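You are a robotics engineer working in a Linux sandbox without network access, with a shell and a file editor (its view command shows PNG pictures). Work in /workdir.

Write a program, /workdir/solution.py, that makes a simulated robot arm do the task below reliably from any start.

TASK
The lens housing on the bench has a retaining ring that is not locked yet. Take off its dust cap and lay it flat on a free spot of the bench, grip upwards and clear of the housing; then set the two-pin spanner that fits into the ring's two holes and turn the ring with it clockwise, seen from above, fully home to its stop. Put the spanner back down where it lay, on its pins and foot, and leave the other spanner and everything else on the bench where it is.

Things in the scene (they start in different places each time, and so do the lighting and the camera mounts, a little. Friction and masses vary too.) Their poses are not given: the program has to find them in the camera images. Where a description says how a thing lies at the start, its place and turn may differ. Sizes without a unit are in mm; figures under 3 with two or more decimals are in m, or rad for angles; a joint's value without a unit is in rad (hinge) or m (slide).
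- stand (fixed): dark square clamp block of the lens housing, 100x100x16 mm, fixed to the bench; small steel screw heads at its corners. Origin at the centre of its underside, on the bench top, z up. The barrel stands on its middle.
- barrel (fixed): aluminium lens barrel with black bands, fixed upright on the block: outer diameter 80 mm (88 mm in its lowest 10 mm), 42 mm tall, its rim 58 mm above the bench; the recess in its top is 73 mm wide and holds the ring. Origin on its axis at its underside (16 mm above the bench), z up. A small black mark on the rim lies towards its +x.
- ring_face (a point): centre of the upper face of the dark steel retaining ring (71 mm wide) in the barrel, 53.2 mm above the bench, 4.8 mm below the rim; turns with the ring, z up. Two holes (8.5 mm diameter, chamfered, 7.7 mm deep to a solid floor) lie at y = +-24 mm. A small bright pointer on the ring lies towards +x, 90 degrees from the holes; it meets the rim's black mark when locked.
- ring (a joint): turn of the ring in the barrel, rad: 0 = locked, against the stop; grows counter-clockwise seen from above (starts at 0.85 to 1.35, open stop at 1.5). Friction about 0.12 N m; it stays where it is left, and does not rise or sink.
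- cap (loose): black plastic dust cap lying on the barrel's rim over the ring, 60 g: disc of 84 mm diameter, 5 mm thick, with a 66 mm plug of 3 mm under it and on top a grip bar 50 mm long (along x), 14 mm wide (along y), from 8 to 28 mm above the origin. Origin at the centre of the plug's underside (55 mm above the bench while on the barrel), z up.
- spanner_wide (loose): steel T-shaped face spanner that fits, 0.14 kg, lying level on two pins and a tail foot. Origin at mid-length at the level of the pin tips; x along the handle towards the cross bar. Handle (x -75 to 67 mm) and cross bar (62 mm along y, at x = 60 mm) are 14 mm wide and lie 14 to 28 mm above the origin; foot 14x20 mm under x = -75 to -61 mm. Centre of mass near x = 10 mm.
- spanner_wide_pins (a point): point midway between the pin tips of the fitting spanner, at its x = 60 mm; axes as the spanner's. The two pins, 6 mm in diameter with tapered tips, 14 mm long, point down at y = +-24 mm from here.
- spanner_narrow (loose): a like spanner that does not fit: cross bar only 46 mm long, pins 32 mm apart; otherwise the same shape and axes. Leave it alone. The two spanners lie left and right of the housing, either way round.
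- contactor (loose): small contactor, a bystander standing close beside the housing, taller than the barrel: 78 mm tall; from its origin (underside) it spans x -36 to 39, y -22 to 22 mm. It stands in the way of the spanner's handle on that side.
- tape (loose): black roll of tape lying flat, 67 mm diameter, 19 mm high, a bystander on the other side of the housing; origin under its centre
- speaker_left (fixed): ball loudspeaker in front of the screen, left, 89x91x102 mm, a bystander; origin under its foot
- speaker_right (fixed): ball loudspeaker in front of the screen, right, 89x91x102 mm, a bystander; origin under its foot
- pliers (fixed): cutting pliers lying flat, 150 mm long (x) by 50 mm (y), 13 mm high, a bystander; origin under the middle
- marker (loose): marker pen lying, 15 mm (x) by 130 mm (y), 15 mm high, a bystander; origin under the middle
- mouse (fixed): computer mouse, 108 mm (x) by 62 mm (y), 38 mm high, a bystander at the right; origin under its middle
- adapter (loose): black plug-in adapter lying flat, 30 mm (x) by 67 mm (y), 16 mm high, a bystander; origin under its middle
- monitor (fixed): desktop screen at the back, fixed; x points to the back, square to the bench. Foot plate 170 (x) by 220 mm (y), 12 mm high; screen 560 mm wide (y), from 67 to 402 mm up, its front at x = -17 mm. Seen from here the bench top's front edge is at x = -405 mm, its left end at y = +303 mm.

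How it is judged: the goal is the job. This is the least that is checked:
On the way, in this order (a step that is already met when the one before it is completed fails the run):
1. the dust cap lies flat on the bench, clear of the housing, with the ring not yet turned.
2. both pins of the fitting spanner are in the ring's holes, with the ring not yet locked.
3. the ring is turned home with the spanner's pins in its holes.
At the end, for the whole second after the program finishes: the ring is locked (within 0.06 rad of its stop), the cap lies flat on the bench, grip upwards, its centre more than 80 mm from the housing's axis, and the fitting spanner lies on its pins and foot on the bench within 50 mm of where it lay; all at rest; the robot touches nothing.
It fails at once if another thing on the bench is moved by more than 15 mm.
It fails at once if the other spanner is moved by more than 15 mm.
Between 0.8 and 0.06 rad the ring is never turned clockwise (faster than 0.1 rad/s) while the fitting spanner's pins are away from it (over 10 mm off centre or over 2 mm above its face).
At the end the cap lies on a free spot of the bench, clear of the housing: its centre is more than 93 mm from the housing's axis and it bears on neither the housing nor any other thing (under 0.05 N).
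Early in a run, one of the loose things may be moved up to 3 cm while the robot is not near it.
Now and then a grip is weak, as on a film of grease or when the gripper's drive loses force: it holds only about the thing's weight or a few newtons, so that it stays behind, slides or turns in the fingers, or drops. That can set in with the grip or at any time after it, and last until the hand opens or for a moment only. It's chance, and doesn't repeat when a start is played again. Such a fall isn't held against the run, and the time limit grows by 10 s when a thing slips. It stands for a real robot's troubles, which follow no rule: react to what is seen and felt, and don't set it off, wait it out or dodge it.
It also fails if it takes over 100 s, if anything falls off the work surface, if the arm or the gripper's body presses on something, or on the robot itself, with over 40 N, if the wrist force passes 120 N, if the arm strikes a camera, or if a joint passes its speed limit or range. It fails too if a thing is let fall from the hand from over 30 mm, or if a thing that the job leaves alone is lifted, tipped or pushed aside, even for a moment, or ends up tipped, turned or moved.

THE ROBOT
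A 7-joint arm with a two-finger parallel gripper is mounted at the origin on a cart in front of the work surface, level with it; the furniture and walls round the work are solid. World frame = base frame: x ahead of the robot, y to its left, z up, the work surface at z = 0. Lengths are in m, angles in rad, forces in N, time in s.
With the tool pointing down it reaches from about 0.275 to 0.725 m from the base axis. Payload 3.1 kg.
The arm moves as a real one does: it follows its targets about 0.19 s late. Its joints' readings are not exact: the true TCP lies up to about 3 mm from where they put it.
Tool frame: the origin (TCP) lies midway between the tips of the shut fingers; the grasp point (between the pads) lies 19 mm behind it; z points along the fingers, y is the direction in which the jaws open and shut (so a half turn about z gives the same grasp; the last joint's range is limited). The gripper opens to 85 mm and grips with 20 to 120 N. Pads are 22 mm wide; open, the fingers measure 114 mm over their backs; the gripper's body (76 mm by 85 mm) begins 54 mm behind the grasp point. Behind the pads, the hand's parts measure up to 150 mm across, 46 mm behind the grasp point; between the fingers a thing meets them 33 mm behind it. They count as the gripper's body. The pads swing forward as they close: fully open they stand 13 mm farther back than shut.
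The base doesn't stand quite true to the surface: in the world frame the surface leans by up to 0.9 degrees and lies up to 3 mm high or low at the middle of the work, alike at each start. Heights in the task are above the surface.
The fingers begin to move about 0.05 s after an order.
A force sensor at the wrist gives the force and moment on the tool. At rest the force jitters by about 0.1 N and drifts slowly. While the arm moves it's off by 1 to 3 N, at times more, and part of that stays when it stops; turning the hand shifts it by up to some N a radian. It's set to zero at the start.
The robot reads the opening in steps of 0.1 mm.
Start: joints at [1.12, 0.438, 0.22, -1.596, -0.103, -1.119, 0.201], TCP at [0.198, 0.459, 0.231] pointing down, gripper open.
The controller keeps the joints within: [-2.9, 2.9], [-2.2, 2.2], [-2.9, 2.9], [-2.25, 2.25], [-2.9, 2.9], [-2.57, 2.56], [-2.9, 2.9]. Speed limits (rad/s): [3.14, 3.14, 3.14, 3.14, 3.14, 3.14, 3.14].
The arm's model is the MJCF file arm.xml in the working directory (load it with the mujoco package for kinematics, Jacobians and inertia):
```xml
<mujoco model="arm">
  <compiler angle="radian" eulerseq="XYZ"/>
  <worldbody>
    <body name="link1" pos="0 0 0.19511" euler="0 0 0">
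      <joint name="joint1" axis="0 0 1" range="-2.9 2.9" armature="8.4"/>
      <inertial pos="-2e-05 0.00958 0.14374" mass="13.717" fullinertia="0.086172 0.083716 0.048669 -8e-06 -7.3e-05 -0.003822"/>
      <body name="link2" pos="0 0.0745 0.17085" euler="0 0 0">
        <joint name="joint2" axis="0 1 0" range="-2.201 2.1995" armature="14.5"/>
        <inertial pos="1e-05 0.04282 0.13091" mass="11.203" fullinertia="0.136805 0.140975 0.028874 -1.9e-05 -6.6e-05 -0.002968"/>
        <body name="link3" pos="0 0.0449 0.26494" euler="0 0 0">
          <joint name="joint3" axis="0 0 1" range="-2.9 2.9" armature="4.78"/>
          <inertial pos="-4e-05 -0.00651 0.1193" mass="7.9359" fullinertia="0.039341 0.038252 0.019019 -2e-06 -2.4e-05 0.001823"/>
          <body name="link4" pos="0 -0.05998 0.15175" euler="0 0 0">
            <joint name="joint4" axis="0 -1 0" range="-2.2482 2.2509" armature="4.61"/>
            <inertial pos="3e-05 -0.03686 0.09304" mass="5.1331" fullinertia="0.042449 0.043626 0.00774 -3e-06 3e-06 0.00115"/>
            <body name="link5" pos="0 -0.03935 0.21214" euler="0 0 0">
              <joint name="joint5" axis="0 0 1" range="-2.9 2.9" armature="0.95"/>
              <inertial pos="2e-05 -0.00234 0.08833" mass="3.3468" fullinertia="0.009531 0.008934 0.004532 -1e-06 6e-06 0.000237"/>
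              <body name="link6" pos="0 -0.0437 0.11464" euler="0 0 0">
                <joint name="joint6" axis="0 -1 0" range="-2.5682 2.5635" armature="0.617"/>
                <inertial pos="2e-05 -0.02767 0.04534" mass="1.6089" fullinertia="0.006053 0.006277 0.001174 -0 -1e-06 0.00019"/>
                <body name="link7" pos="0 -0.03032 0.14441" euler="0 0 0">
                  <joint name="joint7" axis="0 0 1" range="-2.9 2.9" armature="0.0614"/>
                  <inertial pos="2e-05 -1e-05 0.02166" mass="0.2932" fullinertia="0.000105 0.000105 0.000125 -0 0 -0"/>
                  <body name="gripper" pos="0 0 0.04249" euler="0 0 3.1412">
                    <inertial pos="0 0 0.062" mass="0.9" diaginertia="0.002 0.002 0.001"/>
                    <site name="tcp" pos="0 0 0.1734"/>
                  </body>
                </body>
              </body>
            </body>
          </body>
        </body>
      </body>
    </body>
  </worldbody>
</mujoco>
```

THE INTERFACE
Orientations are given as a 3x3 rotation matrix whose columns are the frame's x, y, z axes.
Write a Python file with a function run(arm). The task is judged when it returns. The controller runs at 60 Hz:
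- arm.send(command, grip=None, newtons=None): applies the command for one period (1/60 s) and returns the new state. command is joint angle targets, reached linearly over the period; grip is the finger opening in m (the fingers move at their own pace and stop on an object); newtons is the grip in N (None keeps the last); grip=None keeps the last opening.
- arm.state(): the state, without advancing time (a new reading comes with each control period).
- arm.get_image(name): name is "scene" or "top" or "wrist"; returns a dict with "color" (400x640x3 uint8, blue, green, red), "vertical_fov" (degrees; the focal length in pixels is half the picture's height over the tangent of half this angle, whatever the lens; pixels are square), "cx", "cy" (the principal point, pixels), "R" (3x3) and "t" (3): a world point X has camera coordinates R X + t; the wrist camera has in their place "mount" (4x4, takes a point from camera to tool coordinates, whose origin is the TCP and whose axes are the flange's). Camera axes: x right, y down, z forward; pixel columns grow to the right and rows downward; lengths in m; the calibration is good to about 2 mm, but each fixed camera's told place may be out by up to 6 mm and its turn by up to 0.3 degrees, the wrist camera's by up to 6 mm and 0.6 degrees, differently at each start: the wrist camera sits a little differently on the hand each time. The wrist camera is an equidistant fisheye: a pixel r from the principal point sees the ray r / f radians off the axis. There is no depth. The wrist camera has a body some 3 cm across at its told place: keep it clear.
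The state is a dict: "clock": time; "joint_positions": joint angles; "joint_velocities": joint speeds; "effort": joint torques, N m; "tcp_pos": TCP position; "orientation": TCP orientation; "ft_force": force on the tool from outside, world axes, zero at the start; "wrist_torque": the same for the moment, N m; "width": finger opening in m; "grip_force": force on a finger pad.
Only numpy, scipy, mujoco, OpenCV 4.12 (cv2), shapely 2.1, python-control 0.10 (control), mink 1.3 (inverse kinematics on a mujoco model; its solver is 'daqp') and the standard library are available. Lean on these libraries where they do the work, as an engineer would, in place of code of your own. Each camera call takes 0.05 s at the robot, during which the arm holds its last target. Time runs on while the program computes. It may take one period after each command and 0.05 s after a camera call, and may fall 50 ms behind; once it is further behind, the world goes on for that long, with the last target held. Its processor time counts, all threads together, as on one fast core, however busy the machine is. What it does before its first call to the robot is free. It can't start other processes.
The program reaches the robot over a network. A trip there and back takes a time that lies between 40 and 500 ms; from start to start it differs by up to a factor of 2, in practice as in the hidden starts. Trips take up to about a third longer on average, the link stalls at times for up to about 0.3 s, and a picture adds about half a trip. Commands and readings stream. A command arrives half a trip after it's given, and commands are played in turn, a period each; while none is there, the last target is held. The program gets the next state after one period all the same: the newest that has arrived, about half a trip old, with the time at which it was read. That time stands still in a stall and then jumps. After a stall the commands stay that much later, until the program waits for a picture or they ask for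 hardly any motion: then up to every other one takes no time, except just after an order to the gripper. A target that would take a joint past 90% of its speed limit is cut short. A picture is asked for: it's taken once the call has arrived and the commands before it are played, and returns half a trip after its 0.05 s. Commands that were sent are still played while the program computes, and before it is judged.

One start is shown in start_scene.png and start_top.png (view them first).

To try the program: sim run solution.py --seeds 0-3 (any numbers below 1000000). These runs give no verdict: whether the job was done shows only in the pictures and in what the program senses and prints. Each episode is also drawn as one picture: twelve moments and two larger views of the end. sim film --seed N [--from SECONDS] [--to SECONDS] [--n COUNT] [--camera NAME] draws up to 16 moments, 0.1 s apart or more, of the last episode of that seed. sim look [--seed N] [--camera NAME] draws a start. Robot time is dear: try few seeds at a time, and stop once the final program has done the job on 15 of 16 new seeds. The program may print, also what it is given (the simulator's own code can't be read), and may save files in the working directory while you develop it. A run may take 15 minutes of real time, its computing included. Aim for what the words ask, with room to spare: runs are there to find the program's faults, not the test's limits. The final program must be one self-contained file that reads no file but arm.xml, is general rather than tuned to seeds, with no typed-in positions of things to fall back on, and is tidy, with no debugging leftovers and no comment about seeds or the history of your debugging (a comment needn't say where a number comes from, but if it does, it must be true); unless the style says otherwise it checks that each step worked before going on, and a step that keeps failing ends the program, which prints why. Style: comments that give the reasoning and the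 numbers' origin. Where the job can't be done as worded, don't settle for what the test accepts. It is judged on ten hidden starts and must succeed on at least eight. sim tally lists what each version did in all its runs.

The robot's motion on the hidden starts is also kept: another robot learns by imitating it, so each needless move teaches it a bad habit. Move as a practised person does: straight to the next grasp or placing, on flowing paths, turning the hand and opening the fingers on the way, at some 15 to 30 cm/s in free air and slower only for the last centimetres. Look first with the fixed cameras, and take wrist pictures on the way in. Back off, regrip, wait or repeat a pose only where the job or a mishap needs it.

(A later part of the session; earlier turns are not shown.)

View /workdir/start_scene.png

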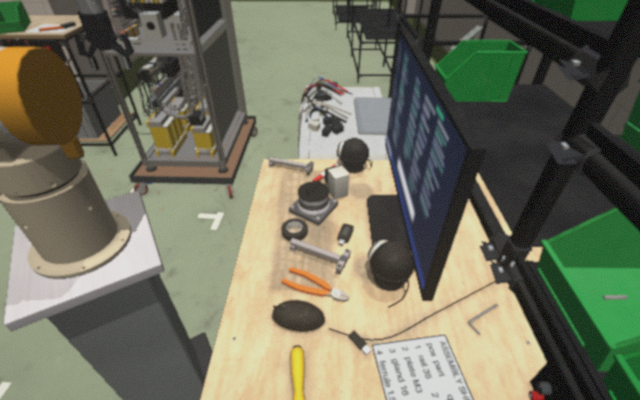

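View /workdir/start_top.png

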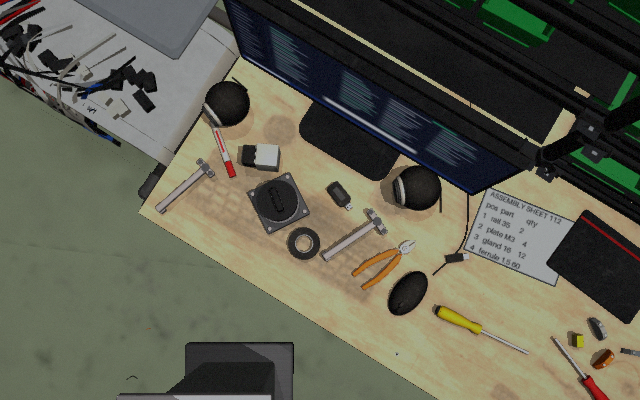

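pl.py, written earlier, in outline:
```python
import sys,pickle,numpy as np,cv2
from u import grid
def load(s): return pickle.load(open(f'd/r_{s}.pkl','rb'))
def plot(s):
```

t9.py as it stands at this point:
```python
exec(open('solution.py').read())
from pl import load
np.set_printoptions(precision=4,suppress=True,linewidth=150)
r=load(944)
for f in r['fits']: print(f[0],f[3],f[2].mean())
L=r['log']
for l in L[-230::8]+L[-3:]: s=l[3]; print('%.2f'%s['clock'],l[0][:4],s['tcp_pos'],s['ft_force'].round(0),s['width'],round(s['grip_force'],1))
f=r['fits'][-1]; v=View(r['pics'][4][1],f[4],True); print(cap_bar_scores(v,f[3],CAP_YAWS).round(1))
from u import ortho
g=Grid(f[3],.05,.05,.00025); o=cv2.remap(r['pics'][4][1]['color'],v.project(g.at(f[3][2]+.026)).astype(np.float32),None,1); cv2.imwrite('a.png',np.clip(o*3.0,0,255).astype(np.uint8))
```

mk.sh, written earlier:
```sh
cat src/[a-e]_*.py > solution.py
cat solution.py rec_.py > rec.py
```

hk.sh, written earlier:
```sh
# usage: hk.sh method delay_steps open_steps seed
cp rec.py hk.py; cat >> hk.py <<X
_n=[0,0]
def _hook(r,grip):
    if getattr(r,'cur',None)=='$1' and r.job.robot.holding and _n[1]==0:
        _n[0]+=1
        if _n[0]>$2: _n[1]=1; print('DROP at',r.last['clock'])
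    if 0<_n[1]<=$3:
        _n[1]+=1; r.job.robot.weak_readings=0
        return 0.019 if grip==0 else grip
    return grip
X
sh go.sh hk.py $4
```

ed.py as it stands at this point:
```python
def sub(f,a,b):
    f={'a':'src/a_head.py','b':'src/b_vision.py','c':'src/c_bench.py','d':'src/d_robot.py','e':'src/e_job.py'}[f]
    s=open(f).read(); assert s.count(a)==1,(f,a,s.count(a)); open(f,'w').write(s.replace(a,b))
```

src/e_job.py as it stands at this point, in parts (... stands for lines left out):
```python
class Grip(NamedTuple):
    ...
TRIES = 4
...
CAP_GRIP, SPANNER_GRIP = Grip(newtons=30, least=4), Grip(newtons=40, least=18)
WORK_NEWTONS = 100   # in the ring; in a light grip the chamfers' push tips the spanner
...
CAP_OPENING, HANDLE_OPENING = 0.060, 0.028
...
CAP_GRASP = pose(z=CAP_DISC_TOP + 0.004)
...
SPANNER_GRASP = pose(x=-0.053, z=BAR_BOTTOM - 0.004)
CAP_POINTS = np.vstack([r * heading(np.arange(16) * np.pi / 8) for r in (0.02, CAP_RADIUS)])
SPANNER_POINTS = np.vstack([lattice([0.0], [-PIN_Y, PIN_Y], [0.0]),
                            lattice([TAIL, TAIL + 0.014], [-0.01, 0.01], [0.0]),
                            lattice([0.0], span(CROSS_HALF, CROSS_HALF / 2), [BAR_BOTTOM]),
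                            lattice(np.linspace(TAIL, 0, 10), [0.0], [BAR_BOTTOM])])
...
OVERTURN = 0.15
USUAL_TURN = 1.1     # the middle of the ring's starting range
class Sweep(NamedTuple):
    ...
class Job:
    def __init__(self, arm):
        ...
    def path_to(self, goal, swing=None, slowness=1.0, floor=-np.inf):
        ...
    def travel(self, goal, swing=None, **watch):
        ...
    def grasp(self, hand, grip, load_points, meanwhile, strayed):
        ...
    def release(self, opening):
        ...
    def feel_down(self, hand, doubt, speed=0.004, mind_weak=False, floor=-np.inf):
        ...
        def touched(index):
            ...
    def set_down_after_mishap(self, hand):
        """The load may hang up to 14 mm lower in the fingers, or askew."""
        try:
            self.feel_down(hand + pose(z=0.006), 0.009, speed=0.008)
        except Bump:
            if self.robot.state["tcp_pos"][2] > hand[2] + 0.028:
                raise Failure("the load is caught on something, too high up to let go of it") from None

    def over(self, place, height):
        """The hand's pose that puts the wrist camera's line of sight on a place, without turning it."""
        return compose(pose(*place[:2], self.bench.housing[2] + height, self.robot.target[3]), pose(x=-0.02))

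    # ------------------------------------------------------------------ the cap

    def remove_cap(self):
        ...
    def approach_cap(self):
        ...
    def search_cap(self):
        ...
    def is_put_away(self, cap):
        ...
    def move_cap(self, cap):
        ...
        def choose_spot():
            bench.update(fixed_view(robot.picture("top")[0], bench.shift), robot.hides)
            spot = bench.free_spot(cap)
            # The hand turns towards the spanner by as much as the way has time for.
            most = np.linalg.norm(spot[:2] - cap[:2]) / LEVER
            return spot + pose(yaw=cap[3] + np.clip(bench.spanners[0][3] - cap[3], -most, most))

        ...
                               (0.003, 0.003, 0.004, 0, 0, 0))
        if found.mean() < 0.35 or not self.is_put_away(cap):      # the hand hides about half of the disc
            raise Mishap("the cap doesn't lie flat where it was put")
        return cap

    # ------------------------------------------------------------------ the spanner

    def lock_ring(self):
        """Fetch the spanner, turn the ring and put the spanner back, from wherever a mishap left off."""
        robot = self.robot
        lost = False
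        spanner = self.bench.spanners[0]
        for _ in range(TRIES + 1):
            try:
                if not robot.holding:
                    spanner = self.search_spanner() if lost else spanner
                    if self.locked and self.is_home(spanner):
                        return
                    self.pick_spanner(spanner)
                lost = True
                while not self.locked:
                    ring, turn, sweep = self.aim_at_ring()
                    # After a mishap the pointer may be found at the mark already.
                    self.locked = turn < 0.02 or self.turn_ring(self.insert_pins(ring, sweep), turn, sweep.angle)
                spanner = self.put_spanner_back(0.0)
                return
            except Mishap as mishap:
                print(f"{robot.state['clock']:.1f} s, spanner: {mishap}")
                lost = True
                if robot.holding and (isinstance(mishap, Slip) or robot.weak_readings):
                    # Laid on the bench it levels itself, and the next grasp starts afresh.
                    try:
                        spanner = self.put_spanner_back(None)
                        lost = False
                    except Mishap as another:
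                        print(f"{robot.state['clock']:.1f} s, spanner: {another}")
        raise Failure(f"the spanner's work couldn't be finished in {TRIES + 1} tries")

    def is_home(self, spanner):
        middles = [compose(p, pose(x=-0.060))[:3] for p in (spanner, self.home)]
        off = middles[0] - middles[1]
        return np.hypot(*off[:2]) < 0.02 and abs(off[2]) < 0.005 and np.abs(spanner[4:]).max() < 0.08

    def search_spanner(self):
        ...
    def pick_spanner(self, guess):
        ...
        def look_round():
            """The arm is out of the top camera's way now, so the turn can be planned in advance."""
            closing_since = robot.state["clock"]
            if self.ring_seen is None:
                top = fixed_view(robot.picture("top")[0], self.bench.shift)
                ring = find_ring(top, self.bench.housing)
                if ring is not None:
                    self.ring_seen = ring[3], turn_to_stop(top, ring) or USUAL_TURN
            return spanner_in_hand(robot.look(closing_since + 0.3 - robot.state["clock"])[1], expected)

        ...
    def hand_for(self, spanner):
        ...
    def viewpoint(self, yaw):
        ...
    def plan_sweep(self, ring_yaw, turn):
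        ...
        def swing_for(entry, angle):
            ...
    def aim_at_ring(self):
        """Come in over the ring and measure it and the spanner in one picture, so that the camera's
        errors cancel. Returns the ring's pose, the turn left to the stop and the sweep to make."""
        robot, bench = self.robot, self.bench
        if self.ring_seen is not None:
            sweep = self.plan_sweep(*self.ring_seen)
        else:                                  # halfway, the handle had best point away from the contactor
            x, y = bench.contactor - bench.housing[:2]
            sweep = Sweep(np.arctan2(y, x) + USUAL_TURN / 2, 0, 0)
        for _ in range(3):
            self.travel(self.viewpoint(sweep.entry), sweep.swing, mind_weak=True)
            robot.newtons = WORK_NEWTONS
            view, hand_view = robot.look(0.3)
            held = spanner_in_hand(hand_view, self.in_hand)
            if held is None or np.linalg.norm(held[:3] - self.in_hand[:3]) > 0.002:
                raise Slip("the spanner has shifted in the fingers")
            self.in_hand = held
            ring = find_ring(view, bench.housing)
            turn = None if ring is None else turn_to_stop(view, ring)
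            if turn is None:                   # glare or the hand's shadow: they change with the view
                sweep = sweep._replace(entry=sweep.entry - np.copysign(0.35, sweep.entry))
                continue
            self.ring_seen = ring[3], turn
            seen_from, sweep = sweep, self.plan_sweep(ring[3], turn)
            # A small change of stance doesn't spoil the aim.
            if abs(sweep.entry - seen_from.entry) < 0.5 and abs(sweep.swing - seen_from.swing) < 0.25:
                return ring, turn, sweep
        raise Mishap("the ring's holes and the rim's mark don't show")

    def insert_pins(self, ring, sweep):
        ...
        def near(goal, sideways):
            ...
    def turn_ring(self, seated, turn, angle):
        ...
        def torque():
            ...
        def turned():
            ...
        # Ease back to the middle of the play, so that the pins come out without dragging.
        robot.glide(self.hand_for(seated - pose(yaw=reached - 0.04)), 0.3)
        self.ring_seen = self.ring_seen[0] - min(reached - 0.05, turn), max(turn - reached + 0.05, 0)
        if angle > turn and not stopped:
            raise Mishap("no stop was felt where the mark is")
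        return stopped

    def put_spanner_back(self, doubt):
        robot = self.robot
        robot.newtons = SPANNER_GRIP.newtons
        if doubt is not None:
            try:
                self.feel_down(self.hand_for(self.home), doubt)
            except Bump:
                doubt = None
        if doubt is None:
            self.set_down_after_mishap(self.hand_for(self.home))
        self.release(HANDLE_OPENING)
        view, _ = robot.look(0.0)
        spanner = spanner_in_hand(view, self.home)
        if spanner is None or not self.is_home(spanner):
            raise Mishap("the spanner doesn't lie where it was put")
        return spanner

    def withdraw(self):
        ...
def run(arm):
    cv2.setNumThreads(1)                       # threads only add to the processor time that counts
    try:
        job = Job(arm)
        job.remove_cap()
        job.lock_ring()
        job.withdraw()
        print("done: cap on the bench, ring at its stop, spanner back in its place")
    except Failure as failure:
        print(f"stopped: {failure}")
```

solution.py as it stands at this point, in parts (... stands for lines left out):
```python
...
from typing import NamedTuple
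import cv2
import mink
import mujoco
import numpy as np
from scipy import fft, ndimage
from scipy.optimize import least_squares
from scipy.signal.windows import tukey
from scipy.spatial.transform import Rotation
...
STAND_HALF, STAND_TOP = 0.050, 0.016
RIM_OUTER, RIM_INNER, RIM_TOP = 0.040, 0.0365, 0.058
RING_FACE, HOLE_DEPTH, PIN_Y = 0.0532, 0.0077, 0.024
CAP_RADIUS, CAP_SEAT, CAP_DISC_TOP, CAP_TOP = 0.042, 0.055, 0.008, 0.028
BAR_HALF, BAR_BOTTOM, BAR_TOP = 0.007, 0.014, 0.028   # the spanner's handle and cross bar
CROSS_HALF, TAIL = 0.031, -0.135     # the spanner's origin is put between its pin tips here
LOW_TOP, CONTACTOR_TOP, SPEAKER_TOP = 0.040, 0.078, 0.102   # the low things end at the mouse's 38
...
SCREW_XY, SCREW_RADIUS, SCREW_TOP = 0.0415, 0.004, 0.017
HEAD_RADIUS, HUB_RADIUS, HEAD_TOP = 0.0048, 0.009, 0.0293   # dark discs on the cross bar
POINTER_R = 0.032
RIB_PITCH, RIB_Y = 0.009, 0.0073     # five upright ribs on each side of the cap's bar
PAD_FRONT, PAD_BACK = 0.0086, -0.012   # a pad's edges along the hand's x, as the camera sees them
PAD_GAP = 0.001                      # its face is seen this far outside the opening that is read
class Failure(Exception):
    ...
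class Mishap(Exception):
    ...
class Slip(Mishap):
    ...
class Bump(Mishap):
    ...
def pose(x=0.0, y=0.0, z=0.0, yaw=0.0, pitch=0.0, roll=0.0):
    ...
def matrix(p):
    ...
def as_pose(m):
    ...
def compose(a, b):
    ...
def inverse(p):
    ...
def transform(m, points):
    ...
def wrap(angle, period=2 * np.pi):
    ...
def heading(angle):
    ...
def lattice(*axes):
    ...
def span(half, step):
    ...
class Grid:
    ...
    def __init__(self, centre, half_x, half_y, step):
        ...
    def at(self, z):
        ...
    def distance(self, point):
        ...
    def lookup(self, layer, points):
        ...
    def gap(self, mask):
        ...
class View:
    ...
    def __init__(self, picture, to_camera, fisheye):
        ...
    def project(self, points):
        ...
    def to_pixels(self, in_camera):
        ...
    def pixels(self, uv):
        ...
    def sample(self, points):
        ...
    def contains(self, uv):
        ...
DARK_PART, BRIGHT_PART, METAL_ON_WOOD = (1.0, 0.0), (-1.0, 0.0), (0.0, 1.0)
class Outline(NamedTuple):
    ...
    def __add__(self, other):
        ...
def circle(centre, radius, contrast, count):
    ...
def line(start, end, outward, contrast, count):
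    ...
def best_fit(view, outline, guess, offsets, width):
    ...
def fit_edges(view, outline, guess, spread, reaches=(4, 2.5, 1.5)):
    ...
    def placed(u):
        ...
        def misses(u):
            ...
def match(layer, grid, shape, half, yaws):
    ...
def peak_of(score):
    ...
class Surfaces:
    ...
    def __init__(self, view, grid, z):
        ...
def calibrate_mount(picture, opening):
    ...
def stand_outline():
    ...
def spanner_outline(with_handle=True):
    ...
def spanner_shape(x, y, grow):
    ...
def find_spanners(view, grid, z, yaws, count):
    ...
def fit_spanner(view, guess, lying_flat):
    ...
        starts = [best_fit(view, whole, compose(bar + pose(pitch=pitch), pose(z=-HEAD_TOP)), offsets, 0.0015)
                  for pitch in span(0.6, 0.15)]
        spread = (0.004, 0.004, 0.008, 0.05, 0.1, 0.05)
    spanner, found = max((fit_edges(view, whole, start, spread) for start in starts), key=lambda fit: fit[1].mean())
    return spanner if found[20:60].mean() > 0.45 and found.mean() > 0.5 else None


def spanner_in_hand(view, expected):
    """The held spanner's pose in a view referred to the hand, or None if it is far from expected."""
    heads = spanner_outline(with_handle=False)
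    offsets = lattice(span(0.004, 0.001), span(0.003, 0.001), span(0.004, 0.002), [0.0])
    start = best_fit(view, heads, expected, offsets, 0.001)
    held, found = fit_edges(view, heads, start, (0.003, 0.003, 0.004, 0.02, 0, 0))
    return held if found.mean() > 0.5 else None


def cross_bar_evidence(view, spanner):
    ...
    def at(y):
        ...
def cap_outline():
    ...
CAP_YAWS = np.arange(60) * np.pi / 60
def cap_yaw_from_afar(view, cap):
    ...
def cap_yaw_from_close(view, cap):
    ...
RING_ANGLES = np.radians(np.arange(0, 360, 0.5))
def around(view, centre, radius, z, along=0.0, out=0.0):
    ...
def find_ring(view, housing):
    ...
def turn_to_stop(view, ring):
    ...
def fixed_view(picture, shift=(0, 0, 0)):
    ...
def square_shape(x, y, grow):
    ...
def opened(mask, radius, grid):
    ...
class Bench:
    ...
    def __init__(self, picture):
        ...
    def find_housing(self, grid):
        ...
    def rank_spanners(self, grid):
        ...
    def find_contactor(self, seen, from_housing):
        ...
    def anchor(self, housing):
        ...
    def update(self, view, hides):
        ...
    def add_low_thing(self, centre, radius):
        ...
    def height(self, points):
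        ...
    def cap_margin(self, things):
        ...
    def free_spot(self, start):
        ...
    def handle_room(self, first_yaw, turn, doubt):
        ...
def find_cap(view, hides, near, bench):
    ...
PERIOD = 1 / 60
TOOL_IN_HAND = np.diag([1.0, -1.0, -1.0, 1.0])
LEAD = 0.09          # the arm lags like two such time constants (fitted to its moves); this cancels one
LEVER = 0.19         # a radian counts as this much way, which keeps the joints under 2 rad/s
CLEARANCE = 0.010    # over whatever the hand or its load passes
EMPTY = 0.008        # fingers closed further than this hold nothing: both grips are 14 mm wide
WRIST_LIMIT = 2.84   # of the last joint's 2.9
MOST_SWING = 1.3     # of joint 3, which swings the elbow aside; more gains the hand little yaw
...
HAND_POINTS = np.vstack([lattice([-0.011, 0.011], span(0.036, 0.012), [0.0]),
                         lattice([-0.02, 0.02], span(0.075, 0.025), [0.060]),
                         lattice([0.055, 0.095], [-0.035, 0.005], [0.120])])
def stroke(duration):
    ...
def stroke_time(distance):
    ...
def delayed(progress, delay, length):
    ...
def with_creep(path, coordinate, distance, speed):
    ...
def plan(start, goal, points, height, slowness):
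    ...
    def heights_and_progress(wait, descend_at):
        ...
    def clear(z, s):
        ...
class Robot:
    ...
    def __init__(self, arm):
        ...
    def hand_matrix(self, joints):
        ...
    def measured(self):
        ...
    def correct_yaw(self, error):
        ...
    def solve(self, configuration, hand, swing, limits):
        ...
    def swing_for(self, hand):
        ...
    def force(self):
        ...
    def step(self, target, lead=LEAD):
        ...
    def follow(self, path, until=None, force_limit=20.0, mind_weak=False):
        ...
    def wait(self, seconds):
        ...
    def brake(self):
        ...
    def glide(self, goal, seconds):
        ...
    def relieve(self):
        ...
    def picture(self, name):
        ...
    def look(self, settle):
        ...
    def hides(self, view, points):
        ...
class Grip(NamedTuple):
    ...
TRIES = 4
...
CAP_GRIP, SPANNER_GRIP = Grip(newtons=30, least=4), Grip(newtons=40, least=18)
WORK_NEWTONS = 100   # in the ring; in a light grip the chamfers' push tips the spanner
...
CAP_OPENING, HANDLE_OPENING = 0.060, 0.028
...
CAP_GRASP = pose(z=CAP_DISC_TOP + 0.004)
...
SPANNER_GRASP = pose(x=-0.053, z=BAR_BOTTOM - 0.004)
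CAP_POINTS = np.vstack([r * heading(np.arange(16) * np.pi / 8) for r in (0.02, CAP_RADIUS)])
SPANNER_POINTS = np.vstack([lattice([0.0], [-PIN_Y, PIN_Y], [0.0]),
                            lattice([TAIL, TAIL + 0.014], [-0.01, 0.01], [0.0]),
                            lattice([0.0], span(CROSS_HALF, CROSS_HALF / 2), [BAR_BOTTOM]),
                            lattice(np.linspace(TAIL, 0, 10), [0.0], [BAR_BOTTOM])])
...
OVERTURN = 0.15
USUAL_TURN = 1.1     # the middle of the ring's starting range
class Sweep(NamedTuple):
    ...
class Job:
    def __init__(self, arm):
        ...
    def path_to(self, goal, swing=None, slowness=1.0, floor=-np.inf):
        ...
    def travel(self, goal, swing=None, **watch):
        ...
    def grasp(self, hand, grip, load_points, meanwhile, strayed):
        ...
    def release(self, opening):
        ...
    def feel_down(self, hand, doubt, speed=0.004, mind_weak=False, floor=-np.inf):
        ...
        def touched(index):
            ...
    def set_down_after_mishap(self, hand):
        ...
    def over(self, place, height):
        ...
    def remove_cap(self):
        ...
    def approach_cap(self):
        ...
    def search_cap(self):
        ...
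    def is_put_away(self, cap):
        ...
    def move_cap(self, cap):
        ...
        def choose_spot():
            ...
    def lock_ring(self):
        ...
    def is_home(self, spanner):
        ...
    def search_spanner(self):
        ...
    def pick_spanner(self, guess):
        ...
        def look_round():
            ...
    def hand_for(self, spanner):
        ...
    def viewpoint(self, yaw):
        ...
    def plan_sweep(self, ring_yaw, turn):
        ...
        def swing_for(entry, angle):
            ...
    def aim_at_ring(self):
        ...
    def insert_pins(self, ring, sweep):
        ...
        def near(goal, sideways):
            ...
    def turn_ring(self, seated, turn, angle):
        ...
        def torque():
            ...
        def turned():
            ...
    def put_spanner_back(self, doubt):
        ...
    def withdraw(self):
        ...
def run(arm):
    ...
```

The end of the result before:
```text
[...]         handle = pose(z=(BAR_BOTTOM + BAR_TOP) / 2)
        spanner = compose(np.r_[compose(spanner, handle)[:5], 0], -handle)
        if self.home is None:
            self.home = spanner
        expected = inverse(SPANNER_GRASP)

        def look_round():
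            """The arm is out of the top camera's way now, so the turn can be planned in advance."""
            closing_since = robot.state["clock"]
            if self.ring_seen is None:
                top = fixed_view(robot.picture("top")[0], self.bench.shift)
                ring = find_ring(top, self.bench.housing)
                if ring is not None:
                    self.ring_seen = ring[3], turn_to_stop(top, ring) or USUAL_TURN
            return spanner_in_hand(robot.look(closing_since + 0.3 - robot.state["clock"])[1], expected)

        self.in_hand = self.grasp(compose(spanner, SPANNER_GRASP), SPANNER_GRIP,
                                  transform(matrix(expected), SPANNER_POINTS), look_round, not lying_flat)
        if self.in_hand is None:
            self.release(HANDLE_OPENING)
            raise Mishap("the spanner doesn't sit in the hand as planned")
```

```bash
cd /workdir && python - <<'E'
from ed import sub
s=open('src/e_job.py').read()
i=s.index('    def lock_ring('); j=s.index('    def is_home')
s=s[:i]+'''    def lock_ring(self):
        """Fetch the spanner, turn the ring and put the spanner back, from wherever a mishap left off."""
        robot = self.robot
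        spanner = self.bench.spanners[0]       # None when it has to be searched for
        for _ in range(TRIES):
            try:
                if not robot.holding:
                    spanner = self.search_spanner() if spanner is None else spanner
                    if not (self.locked and self.is_home(spanner)):
                        self.pick_spanner(spanner)
                while not self.locked:
                    ring, turn, sweep = self.aim_at_ring()
                    # After a mishap the pointer may be found at the mark already.
                    self.locked = turn < 0.02 or self.turn_ring(self.insert_pins(ring, sweep), turn, sweep.angle)
                if robot.holding:
                    self.put_spanner_back()
                    robot.glide(robot.target + pose(z=0.06), stroke_time(0.06))    # the fingers well clear
                self.check_lock()
                return
            except Mishap as mishap:
                print(f"{robot.state['clock']:.1f} s, spanner: {mishap}")
                spanner = None
                if robot.holding and (isinstance(mishap, Slip) or robot.weak_readings):
                    # Laid on the bench it levels itself, and the next grasp starts afresh.
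                    try:
                        spanner = self.put_spanner_back(slipped=True)
                    except Mishap as another:
                        print(f"{robot.state['clock']:.1f} s, spanner: {another}")
        raise Failure(f"the spanner's work couldn't be finished in {TRIES} tries")

'''+s[j:]
i=s.index('    def put_spanner_back('); j=s.index('def run(')
s=s[:i]+'''    def put_spanner_back(self, slipped=False):
        """Returns where it lies then. The hand goes back to the height at which it took the spanner."""
        robot = self.robot
        robot.newtons = SPANNER_GRIP.newtons
        if not slipped:
            try:
                self.feel_down(self.hand_for(self.home), 0.0)
            except Bump:
                slipped = True
        if slipped:
            self.set_down_after_mishap(self.hand_for(self.home))
        self.release(HANDLE_OPENING)
        spanner = fit_cross_bar(robot.look(0.0)[0], self.home)
        if spanner is None or not self.is_home(spanner):
            raise Mishap("the spanner doesn't lie where it was put")
        return spanner

    def check_lock(self):
        """The pins might have dragged the ring back on their way out. The top camera reads its yaw to
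        about 0.015 rad; the task allows 0.06."""
        ring = find_ring(self.top_view(), self.bench.housing)
        if ring is None:
            print("the stop was felt at the mark, but the top camera can't see the ring to confirm it")
            return
        mark = self.ring_seen[0] - self.ring_seen[1]
        left = wrap(ring[3] - mark, np.pi)
        print(f"the ring's pointer stands {left:.3f} rad from the mark")
        if left > 0.045:
            self.locked, self.ring_seen = False, (mark + left, left)
            raise Mishap("the ring isn't home")


'''+s[j:]
s=s.replace("        job.withdraw()\n","").replace('spanner_in_hand','fit_cross_bar').replace("TRIES = 4","TRIES = 5")
s=s.replace('fixed_view(robot.picture("top")[0], bench.shift)','self.top_view()').replace('fixed_view(robot.picture("top")[0], self.bench.shift)','self.top_view()')
s=s.replace('''    def over(self''','''    def top_view(self):
        return fixed_view(self.robot.picture("top")[0], self.bench.shift)

    def over(self''')
open('src/e_job.py','w').write(s)
sub('b','''def spanner_in_hand(view, expected):
    """The held spanner's pose in a view referred to the hand, or None if it is far from expected."""''','''def fit_cross_bar(view, expected):
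    """The spanner's pose from its cross bar alone, for the fingers hide the handle; None if it is
    more than a few millimetres from the expected one."""''')
sub('b','''    held, found = fit_edges(view, heads, start, (0.003, 0.003, 0.004, 0.02, 0, 0))
    return held if''','''    spanner, found = fit_edges(view, heads, start, (0.003, 0.003, 0.004, 0.02, 0, 0))
    return spanner if''')
E
sed -i "s/'withdraw'/'check_lock'/" rec_.py; sh mk.sh; sh hk.sh move_cap 3 30 44; sh hk.sh move_cap 50 25 57;  python pl.py 57
```

View /workdir/a.png

```text
seed 44: ran (32.4 s, 0.49 s of it while the program computed)
  peaks (forces smoothed over 0.04 s; joint_speed as a share of its limit): {'wrist_N': 18.62, 'joint_speed': 0.49}
  printed:
    DROP at 6.375
    7.5 s, cap: the fingers have closed on nothing: the thing slipped out
    sweep [-1.88  1.46 -0.4 ] ring-housing [0.5 2.8 0.1] yaw 1.241 top [1.26  1.312] turn 1.302 cdir -2.38 room [-0.007, 0.096] held [ 53.6  -0.5 -10.2  -1.6] twist 0.014
    sweep [-1.9   1.45 -0.4 ] the ring's pointer stands 0.012 rad from the mark
    done: cap on the bench, ring at its stop, spanner back in its place
    approach_cap@0.9 move_cap@4.8 search_cap@7.5 move_cap@9.0 release@13.6 pick_spanner@14.3 aim_at_ring@18.2 insert_pins@21.0 turn_ring@23.1 put_spanner_back@26.5 release@29.3 check_lock@30.5
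    support [1.0, 1.0, 0.52, 0.75, 0.96, 0.69, 0.91, 0.91, 1.0, 0.98, 0.93, 0.98, 0.91, 0.98, 0.91, 1.0]
seed 44 drawn, picture: /workdir/pics/film_42_44.png
seed 57: ran (34.03 s, 0.77 s of it while the program computed)
  peaks (forces smoothed over 0.04 s; joint_speed as a share of its limit): {'wrist_N': 94.38, 'joint_speed': 0.43}
  printed:
    DROP at 7.075
    8.8 s, cap: the fingers have closed on nothing: the thing slipped out
    sweep [1.54 1.41 0.  ] ring-housing [0.6 0.6 1.3] yaw 1.52 top [1.537 1.258] turn 1.232 cdir 0.27 room [0.065, -0.007] held [ 52.6  -0.3 -11.7  -1.7] twist 0.0097
    sweep [1.52 1.38 0.  ] the ring's pointer stands -0.017 rad from the mark
    done: cap on the bench, ring at its stop, spanner back in its place
    approach_cap@1.0 move_cap@4.6 search_cap@8.8 move_cap@10.3 release@16.9 pick_spanner@17.4 aim_at_ring@20.8 insert_pins@23.8 turn_ring@25.8 put_spanner_back@29.1 release@30.9 check_lock@32.2
    support [1.0, 1.0, 0.61, 0.75, 1.0, 0.28, 0.75, 0.95, 0.45, 0.56, 0.98, 0.95, 0.96, 0.88, 0.97, 0.43, 0.56]
seed 57 drawn, picture: /workdir/pics/film_43_57.png
```

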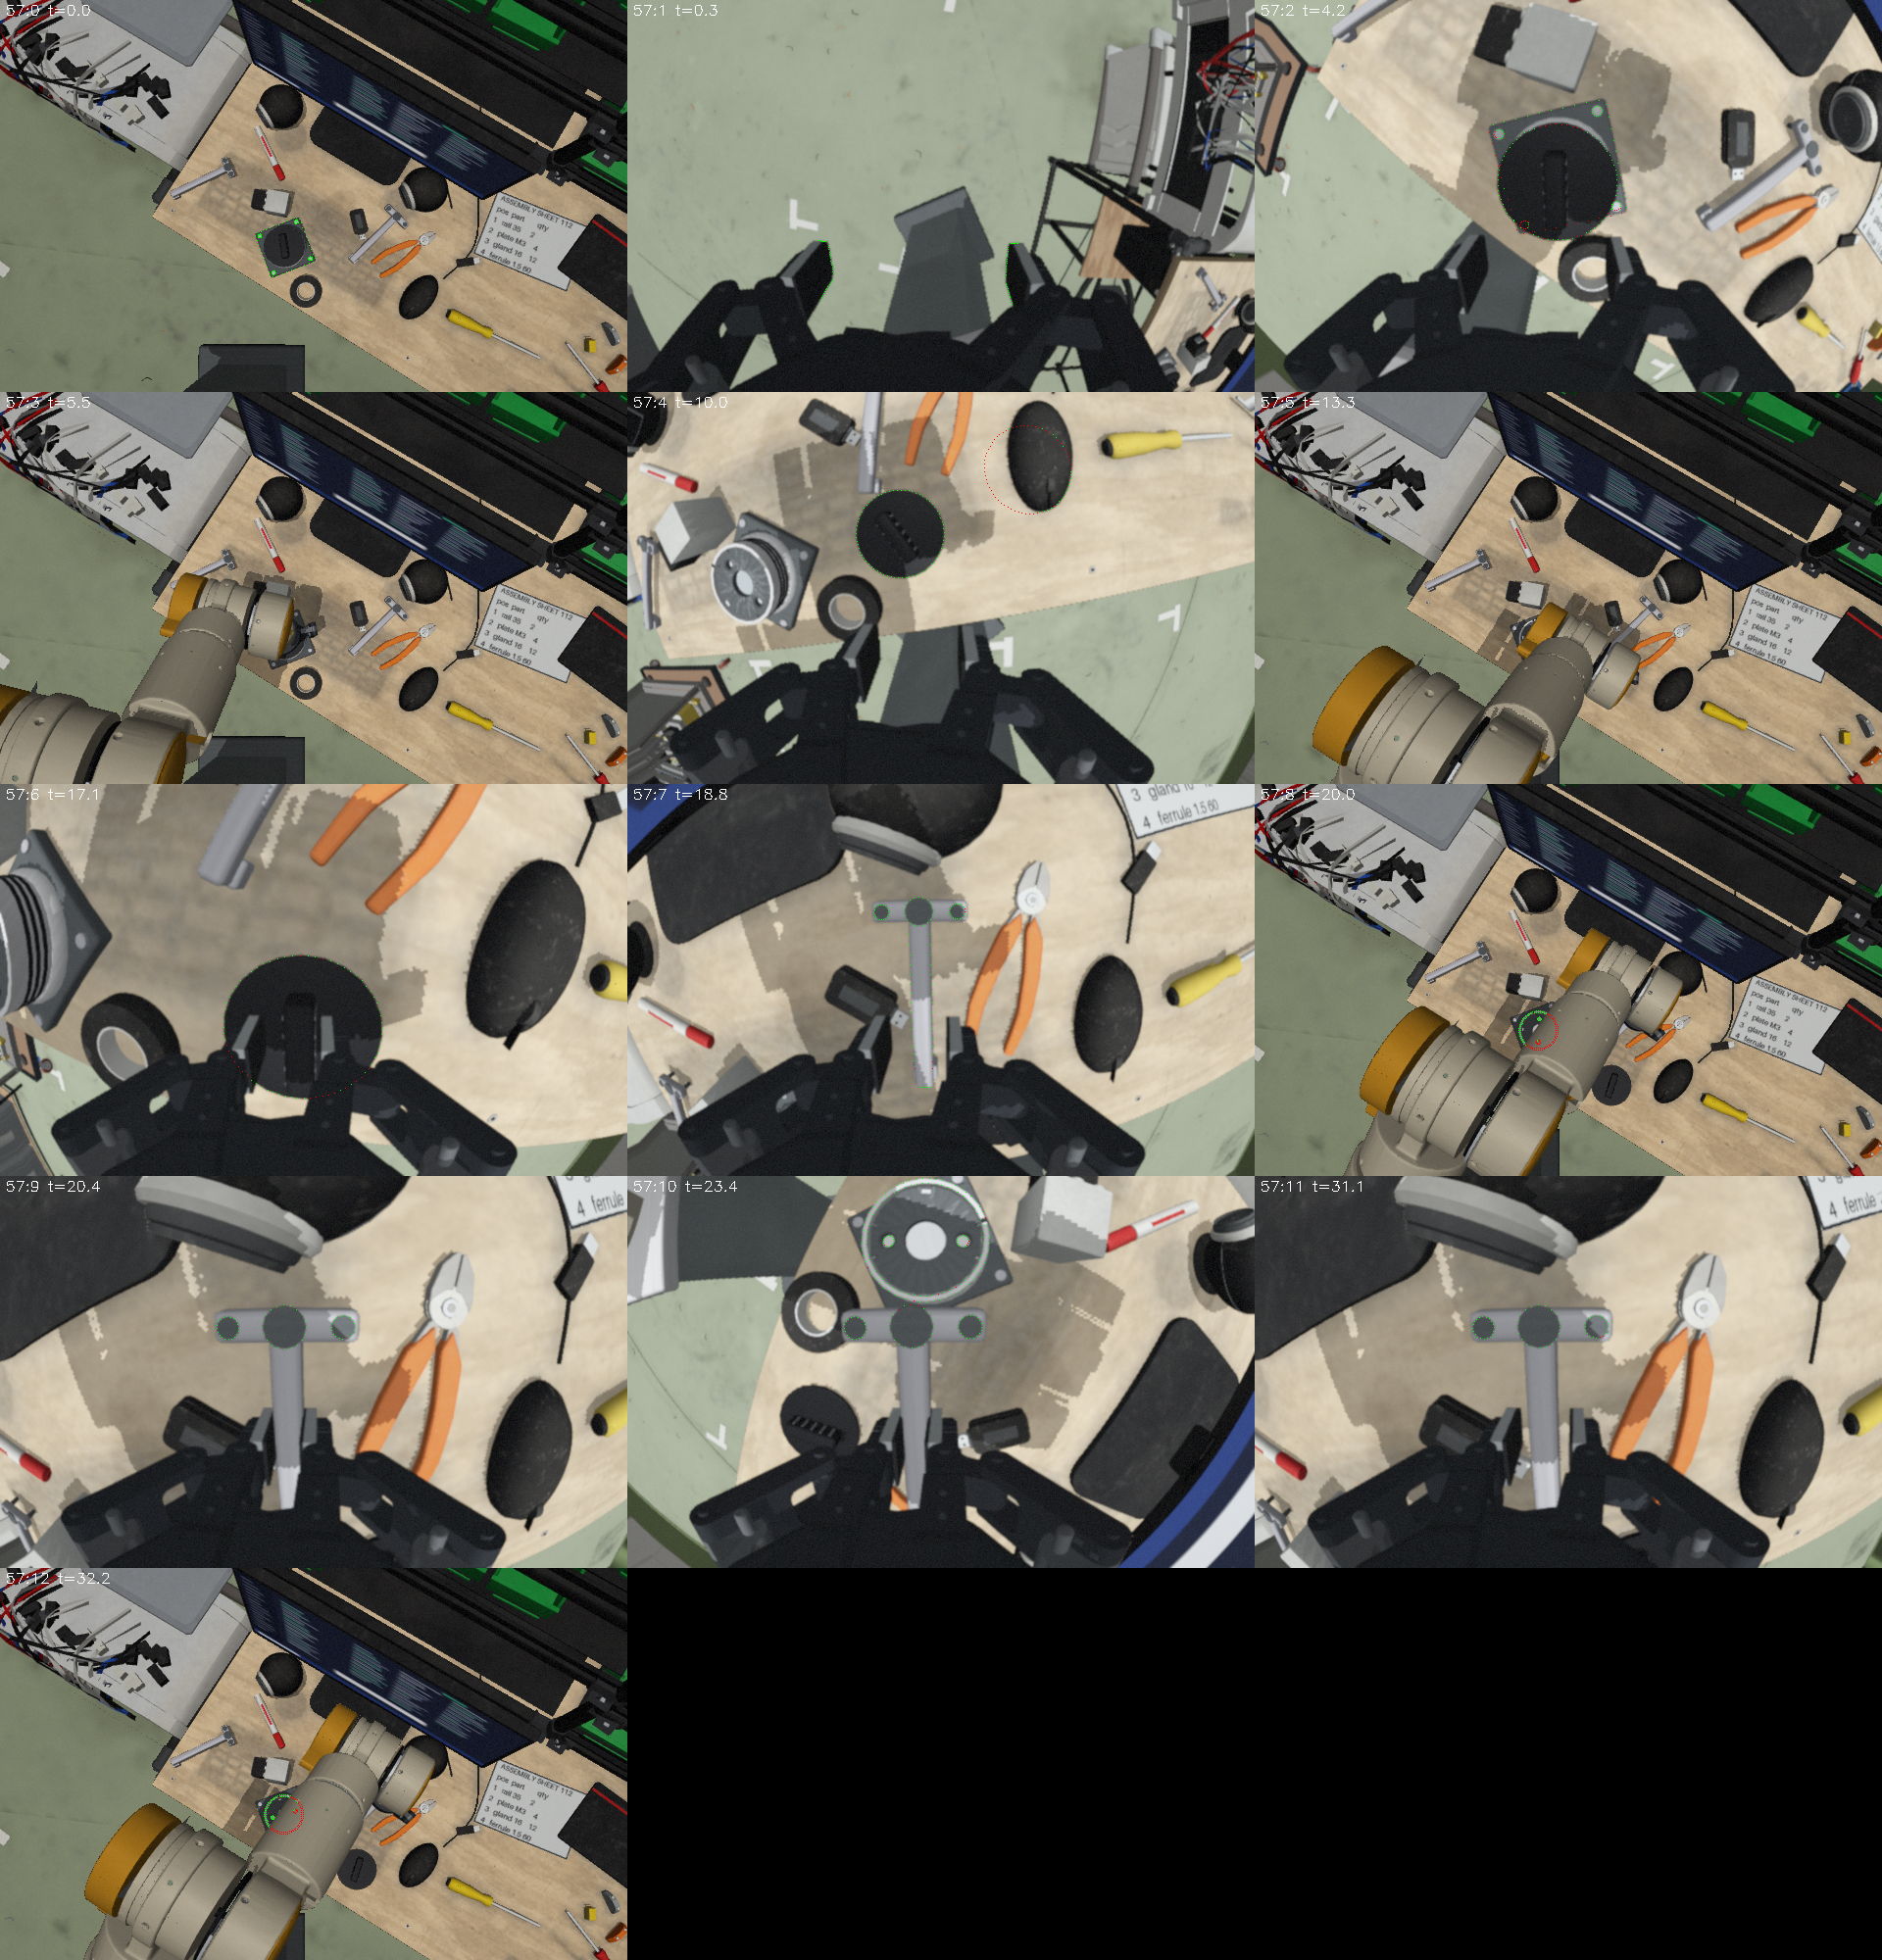

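```bash
cd /workdir && cat > t9.py <<'E'
import sys,numpy as np
from pl import load
np.set_printoptions(precision=4,suppress=True,linewidth=150)
r=load(sys.argv[1]); L=r['log']; a,b,k=map(float,sys.argv[2].split(':'))
for l in [l for l in L if a<=l[3]['clock']<=b][::int(k)]: s=l[3]; print('%.2f'%s['clock'],l[0][:5],s['tcp_pos'],s['ft_force'].round(0),round(s['width'],4),round(s['grip_force'],1))
E
python t9.py 57 15:18:4
```

View /workdir/b.png

```text
15.01 [ 0.3516 -0.3107  0.0229 -0.3093  0.    ] [ 0.354  -0.3107  0.0277] [ 1.  1. -0.] 0.0139 8.5
15.07 [ 0.3516 -0.3107  0.0224 -0.3093  0.    ] [ 0.3539 -0.3109  0.0268] [ 1.  1. -0.] 0.0139 8.5
15.14 [ 0.3516 -0.3107  0.0218 -0.3093  0.    ] [ 0.3532 -0.3109  0.0258] [0. 1. 0.] 0.0139 8.5
15.19 [ 0.3516 -0.3107  0.0213 -0.3093  0.    ] [ 0.3527 -0.3108  0.0251] [1. 1. 0.] 0.0139 8.5
15.24 [ 0.3516 -0.3107  0.0208 -0.3093  0.    ] [ 0.3524 -0.3109  0.0244] [ 1.  1. -0.] 0.0139 8.5
15.33 [ 0.3516 -0.3107  0.0202 -0.3093  0.    ] [ 0.352  -0.3109  0.0233] [0. 2. 0.] 0.0139 8.5
15.37 [ 0.3516 -0.3107  0.0197 -0.3093  0.    ] [ 0.3519 -0.3109  0.0229] [ 1.  1. -0.] 0.0139 8.5
15.47 [ 0.3516 -0.3107  0.0192 -0.3093  0.    ] [ 0.3517 -0.3109  0.0219] [ 1.  1. -0.] 0.0139 8.5
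15.53 [ 0.3516 -0.3107  0.0186 -0.3093  0.    ] [ 0.3516 -0.3109  0.0213] [ 1.  1. -0.] 0.0139 8.5
15.59 [ 0.3516 -0.3107  0.0181 -0.3093  0.    ] [ 0.3515 -0.3109  0.0208] [ 1.  1. -0.] 0.0139 8.5
15.68 [ 0.3516 -0.3107  0.0176 -0.3093  0.    ] [ 0.3515 -0.3109  0.0201] [ 1.  1. -0.] 0.0139 8.5
15.72 [ 0.3516 -0.3107  0.017  -0.3093  0.    ] [ 0.3515 -0.3109  0.0197] [ 0.  1. -0.] 0.0139 8.5
15.81 [ 0.3516 -0.3107  0.0165 -0.3093  0.    ] [ 0.3515 -0.3109  0.019 ] [ 1.  2. -0.] 0.0139 8.5
15.87 [ 0.3516 -0.3107  0.016  -0.3093  0.    ] [ 0.3515 -0.3109  0.0185] [ 1.  1. -1.] 0.0139 8.5
15.94 [ 0.3516 -0.3107  0.0154 -0.3093  0.    ] [ 0.3514 -0.3109  0.0179] [ 1.  1. -0.] 0.0139 8.5
16.00 [ 0.3516 -0.3107  0.0149 -0.3093  0.    ] [ 0.3514 -0.3109  0.0175] [ 1.  1. -1.] 0.0139 8.5
16.07 [ 0.3516 -0.3107  0.0144 -0.3093  0.    ] [ 0.3514 -0.3109  0.0169] [ 1.  1. -1.] 0.0139 8.5
16.14 [ 0.3516 -0.3107  0.0138 -0.3093  0.    ] [ 0.3514 -0.3109  0.0163] [ 1.  1. -0.] 0.0139 8.5
16.21 [ 0.3516 -0.3107  0.0133 -0.3093  0.    ] [ 0.3514 -0.3109  0.0158] [ 0.  1. -0.] 0.0139 8.5
16.27 [ 0.3516 -0.3107  0.0128 -0.3093  0.    ] [ 0.3515 -0.3109  0.0153] [ 1.  1. -0.] 0.0139 8.5
16.34 [ 0.3516 -0.3107  0.0122 -0.3093  0.    ] [ 0.3514 -0.3109  0.0148] [ 1.  1. -0.] 0.0139 8.5
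16.38 [ 0.3516 -0.3107  0.0117 -0.3093  0.    ] [ 0.3514 -0.3109  0.0144] [ 1.  1. -1.] 0.0139 8.5
16.48 [ 0.3516 -0.3107  0.0112 -0.3093  0.    ] [ 0.3515 -0.3109  0.0138] [ 1.  2. -1.] 0.0139 8.5
16.52 [ 0.3516 -0.3107  0.0106 -0.3093  0.    ] [ 0.3515 -0.3109  0.0135] [ 1.  1. -1.] 0.0139 8.5
16.59 [ 0.3516 -0.3107  0.0101 -0.3093  0.    ] [ 0.3515 -0.3109  0.0129] [ 1.  2. -1.] 0.0139 8.5
16.67 [ 0.3516 -0.3107  0.0096 -0.3093  0.    ] [ 0.3515 -0.3109  0.0123] [ 1.  1. -0.] 0.0139 8.5
16.74 [ 0.3516 -0.3107  0.009  -0.3093  0.    ] [ 0.3515 -0.3109  0.0117] [1. 2. 1.] 0.0139 8.5
16.79 [ 0.3516 -0.3107  0.0085 -0.3093  0.    ] [ 0.3515 -0.3109  0.0113] [1. 2. 1.] 0.0139 8.5
16.88 [ 0.3516 -0.3107  0.008  -0.3093  0.    ] [ 0.3515 -0.3109  0.0107] [1. 2. 1.] 0.0139 8.5
16.92 [ 0.3516 -0.3107  0.0104 -0.3093  0.    ] [ 0.3516 -0.3109  0.0104] [1. 3. 7.] 0.0139 10.3
16.96 [ 0.3516 -0.3107  0.0104 -0.3093  0.    ] [ 0.3516 -0.311   0.0103] [ 1.  4. 12.] 0.014 10.8
17.07 [ 0.3516 -0.3107  0.0104 -0.3093  0.    ] [ 0.3521 -0.3112  0.0102] [ 1.  8. 26.] 0.0141 16.0
17.52 [ 0.3516 -0.3107  0.0111 -0.3093  0.    ] [ 0.3526 -0.3115  0.0097] [ 3.  6. 21.] 0.028 10.6
17.58 [ 0.3516 -0.3107  0.0147 -0.3093  0.    ] [ 0.3526 -0.3115  0.0097] [ 3.  6. 21.] 0.028 10.6
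17.66 [ 0.3516 -0.3107  0.0225 -0.3093  0.    ] [ 0.3526 -0.3115  0.0097] [ 3.  5. 21.] 0.028 10.6
17.69 [ 0.3518 -0.3108  0.0345 -0.31    0.    ] [ 0.3526 -0.3115  0.0097] [ 3.  5. 21.] 0.028 10.6
17.79 [ 0.3536 -0.3115  0.0489 -0.3164  0.    ] [ 0.3526 -0.3115  0.0097] [ 3.  5. 21.] 0.028 10.6
17.86 [ 0.3585 -0.3133  0.0628 -0.3338  0.    ] [ 0.352  -0.311   0.0101] [3. 1. 0.] 0.028 0.0
17.91 [ 0.3673 -0.3166  0.0739 -0.3655  0.    ] [ 0.3494 -0.3093  0.0123] [-0.  2. -2.] 0.028 0.0
17.96 [ 0.3803 -0.3215  0.0807 -0.4121  0.    ] [ 0.3492 -0.3092  0.0184] [ 0.  1. -1.] 0.028 0.0
```

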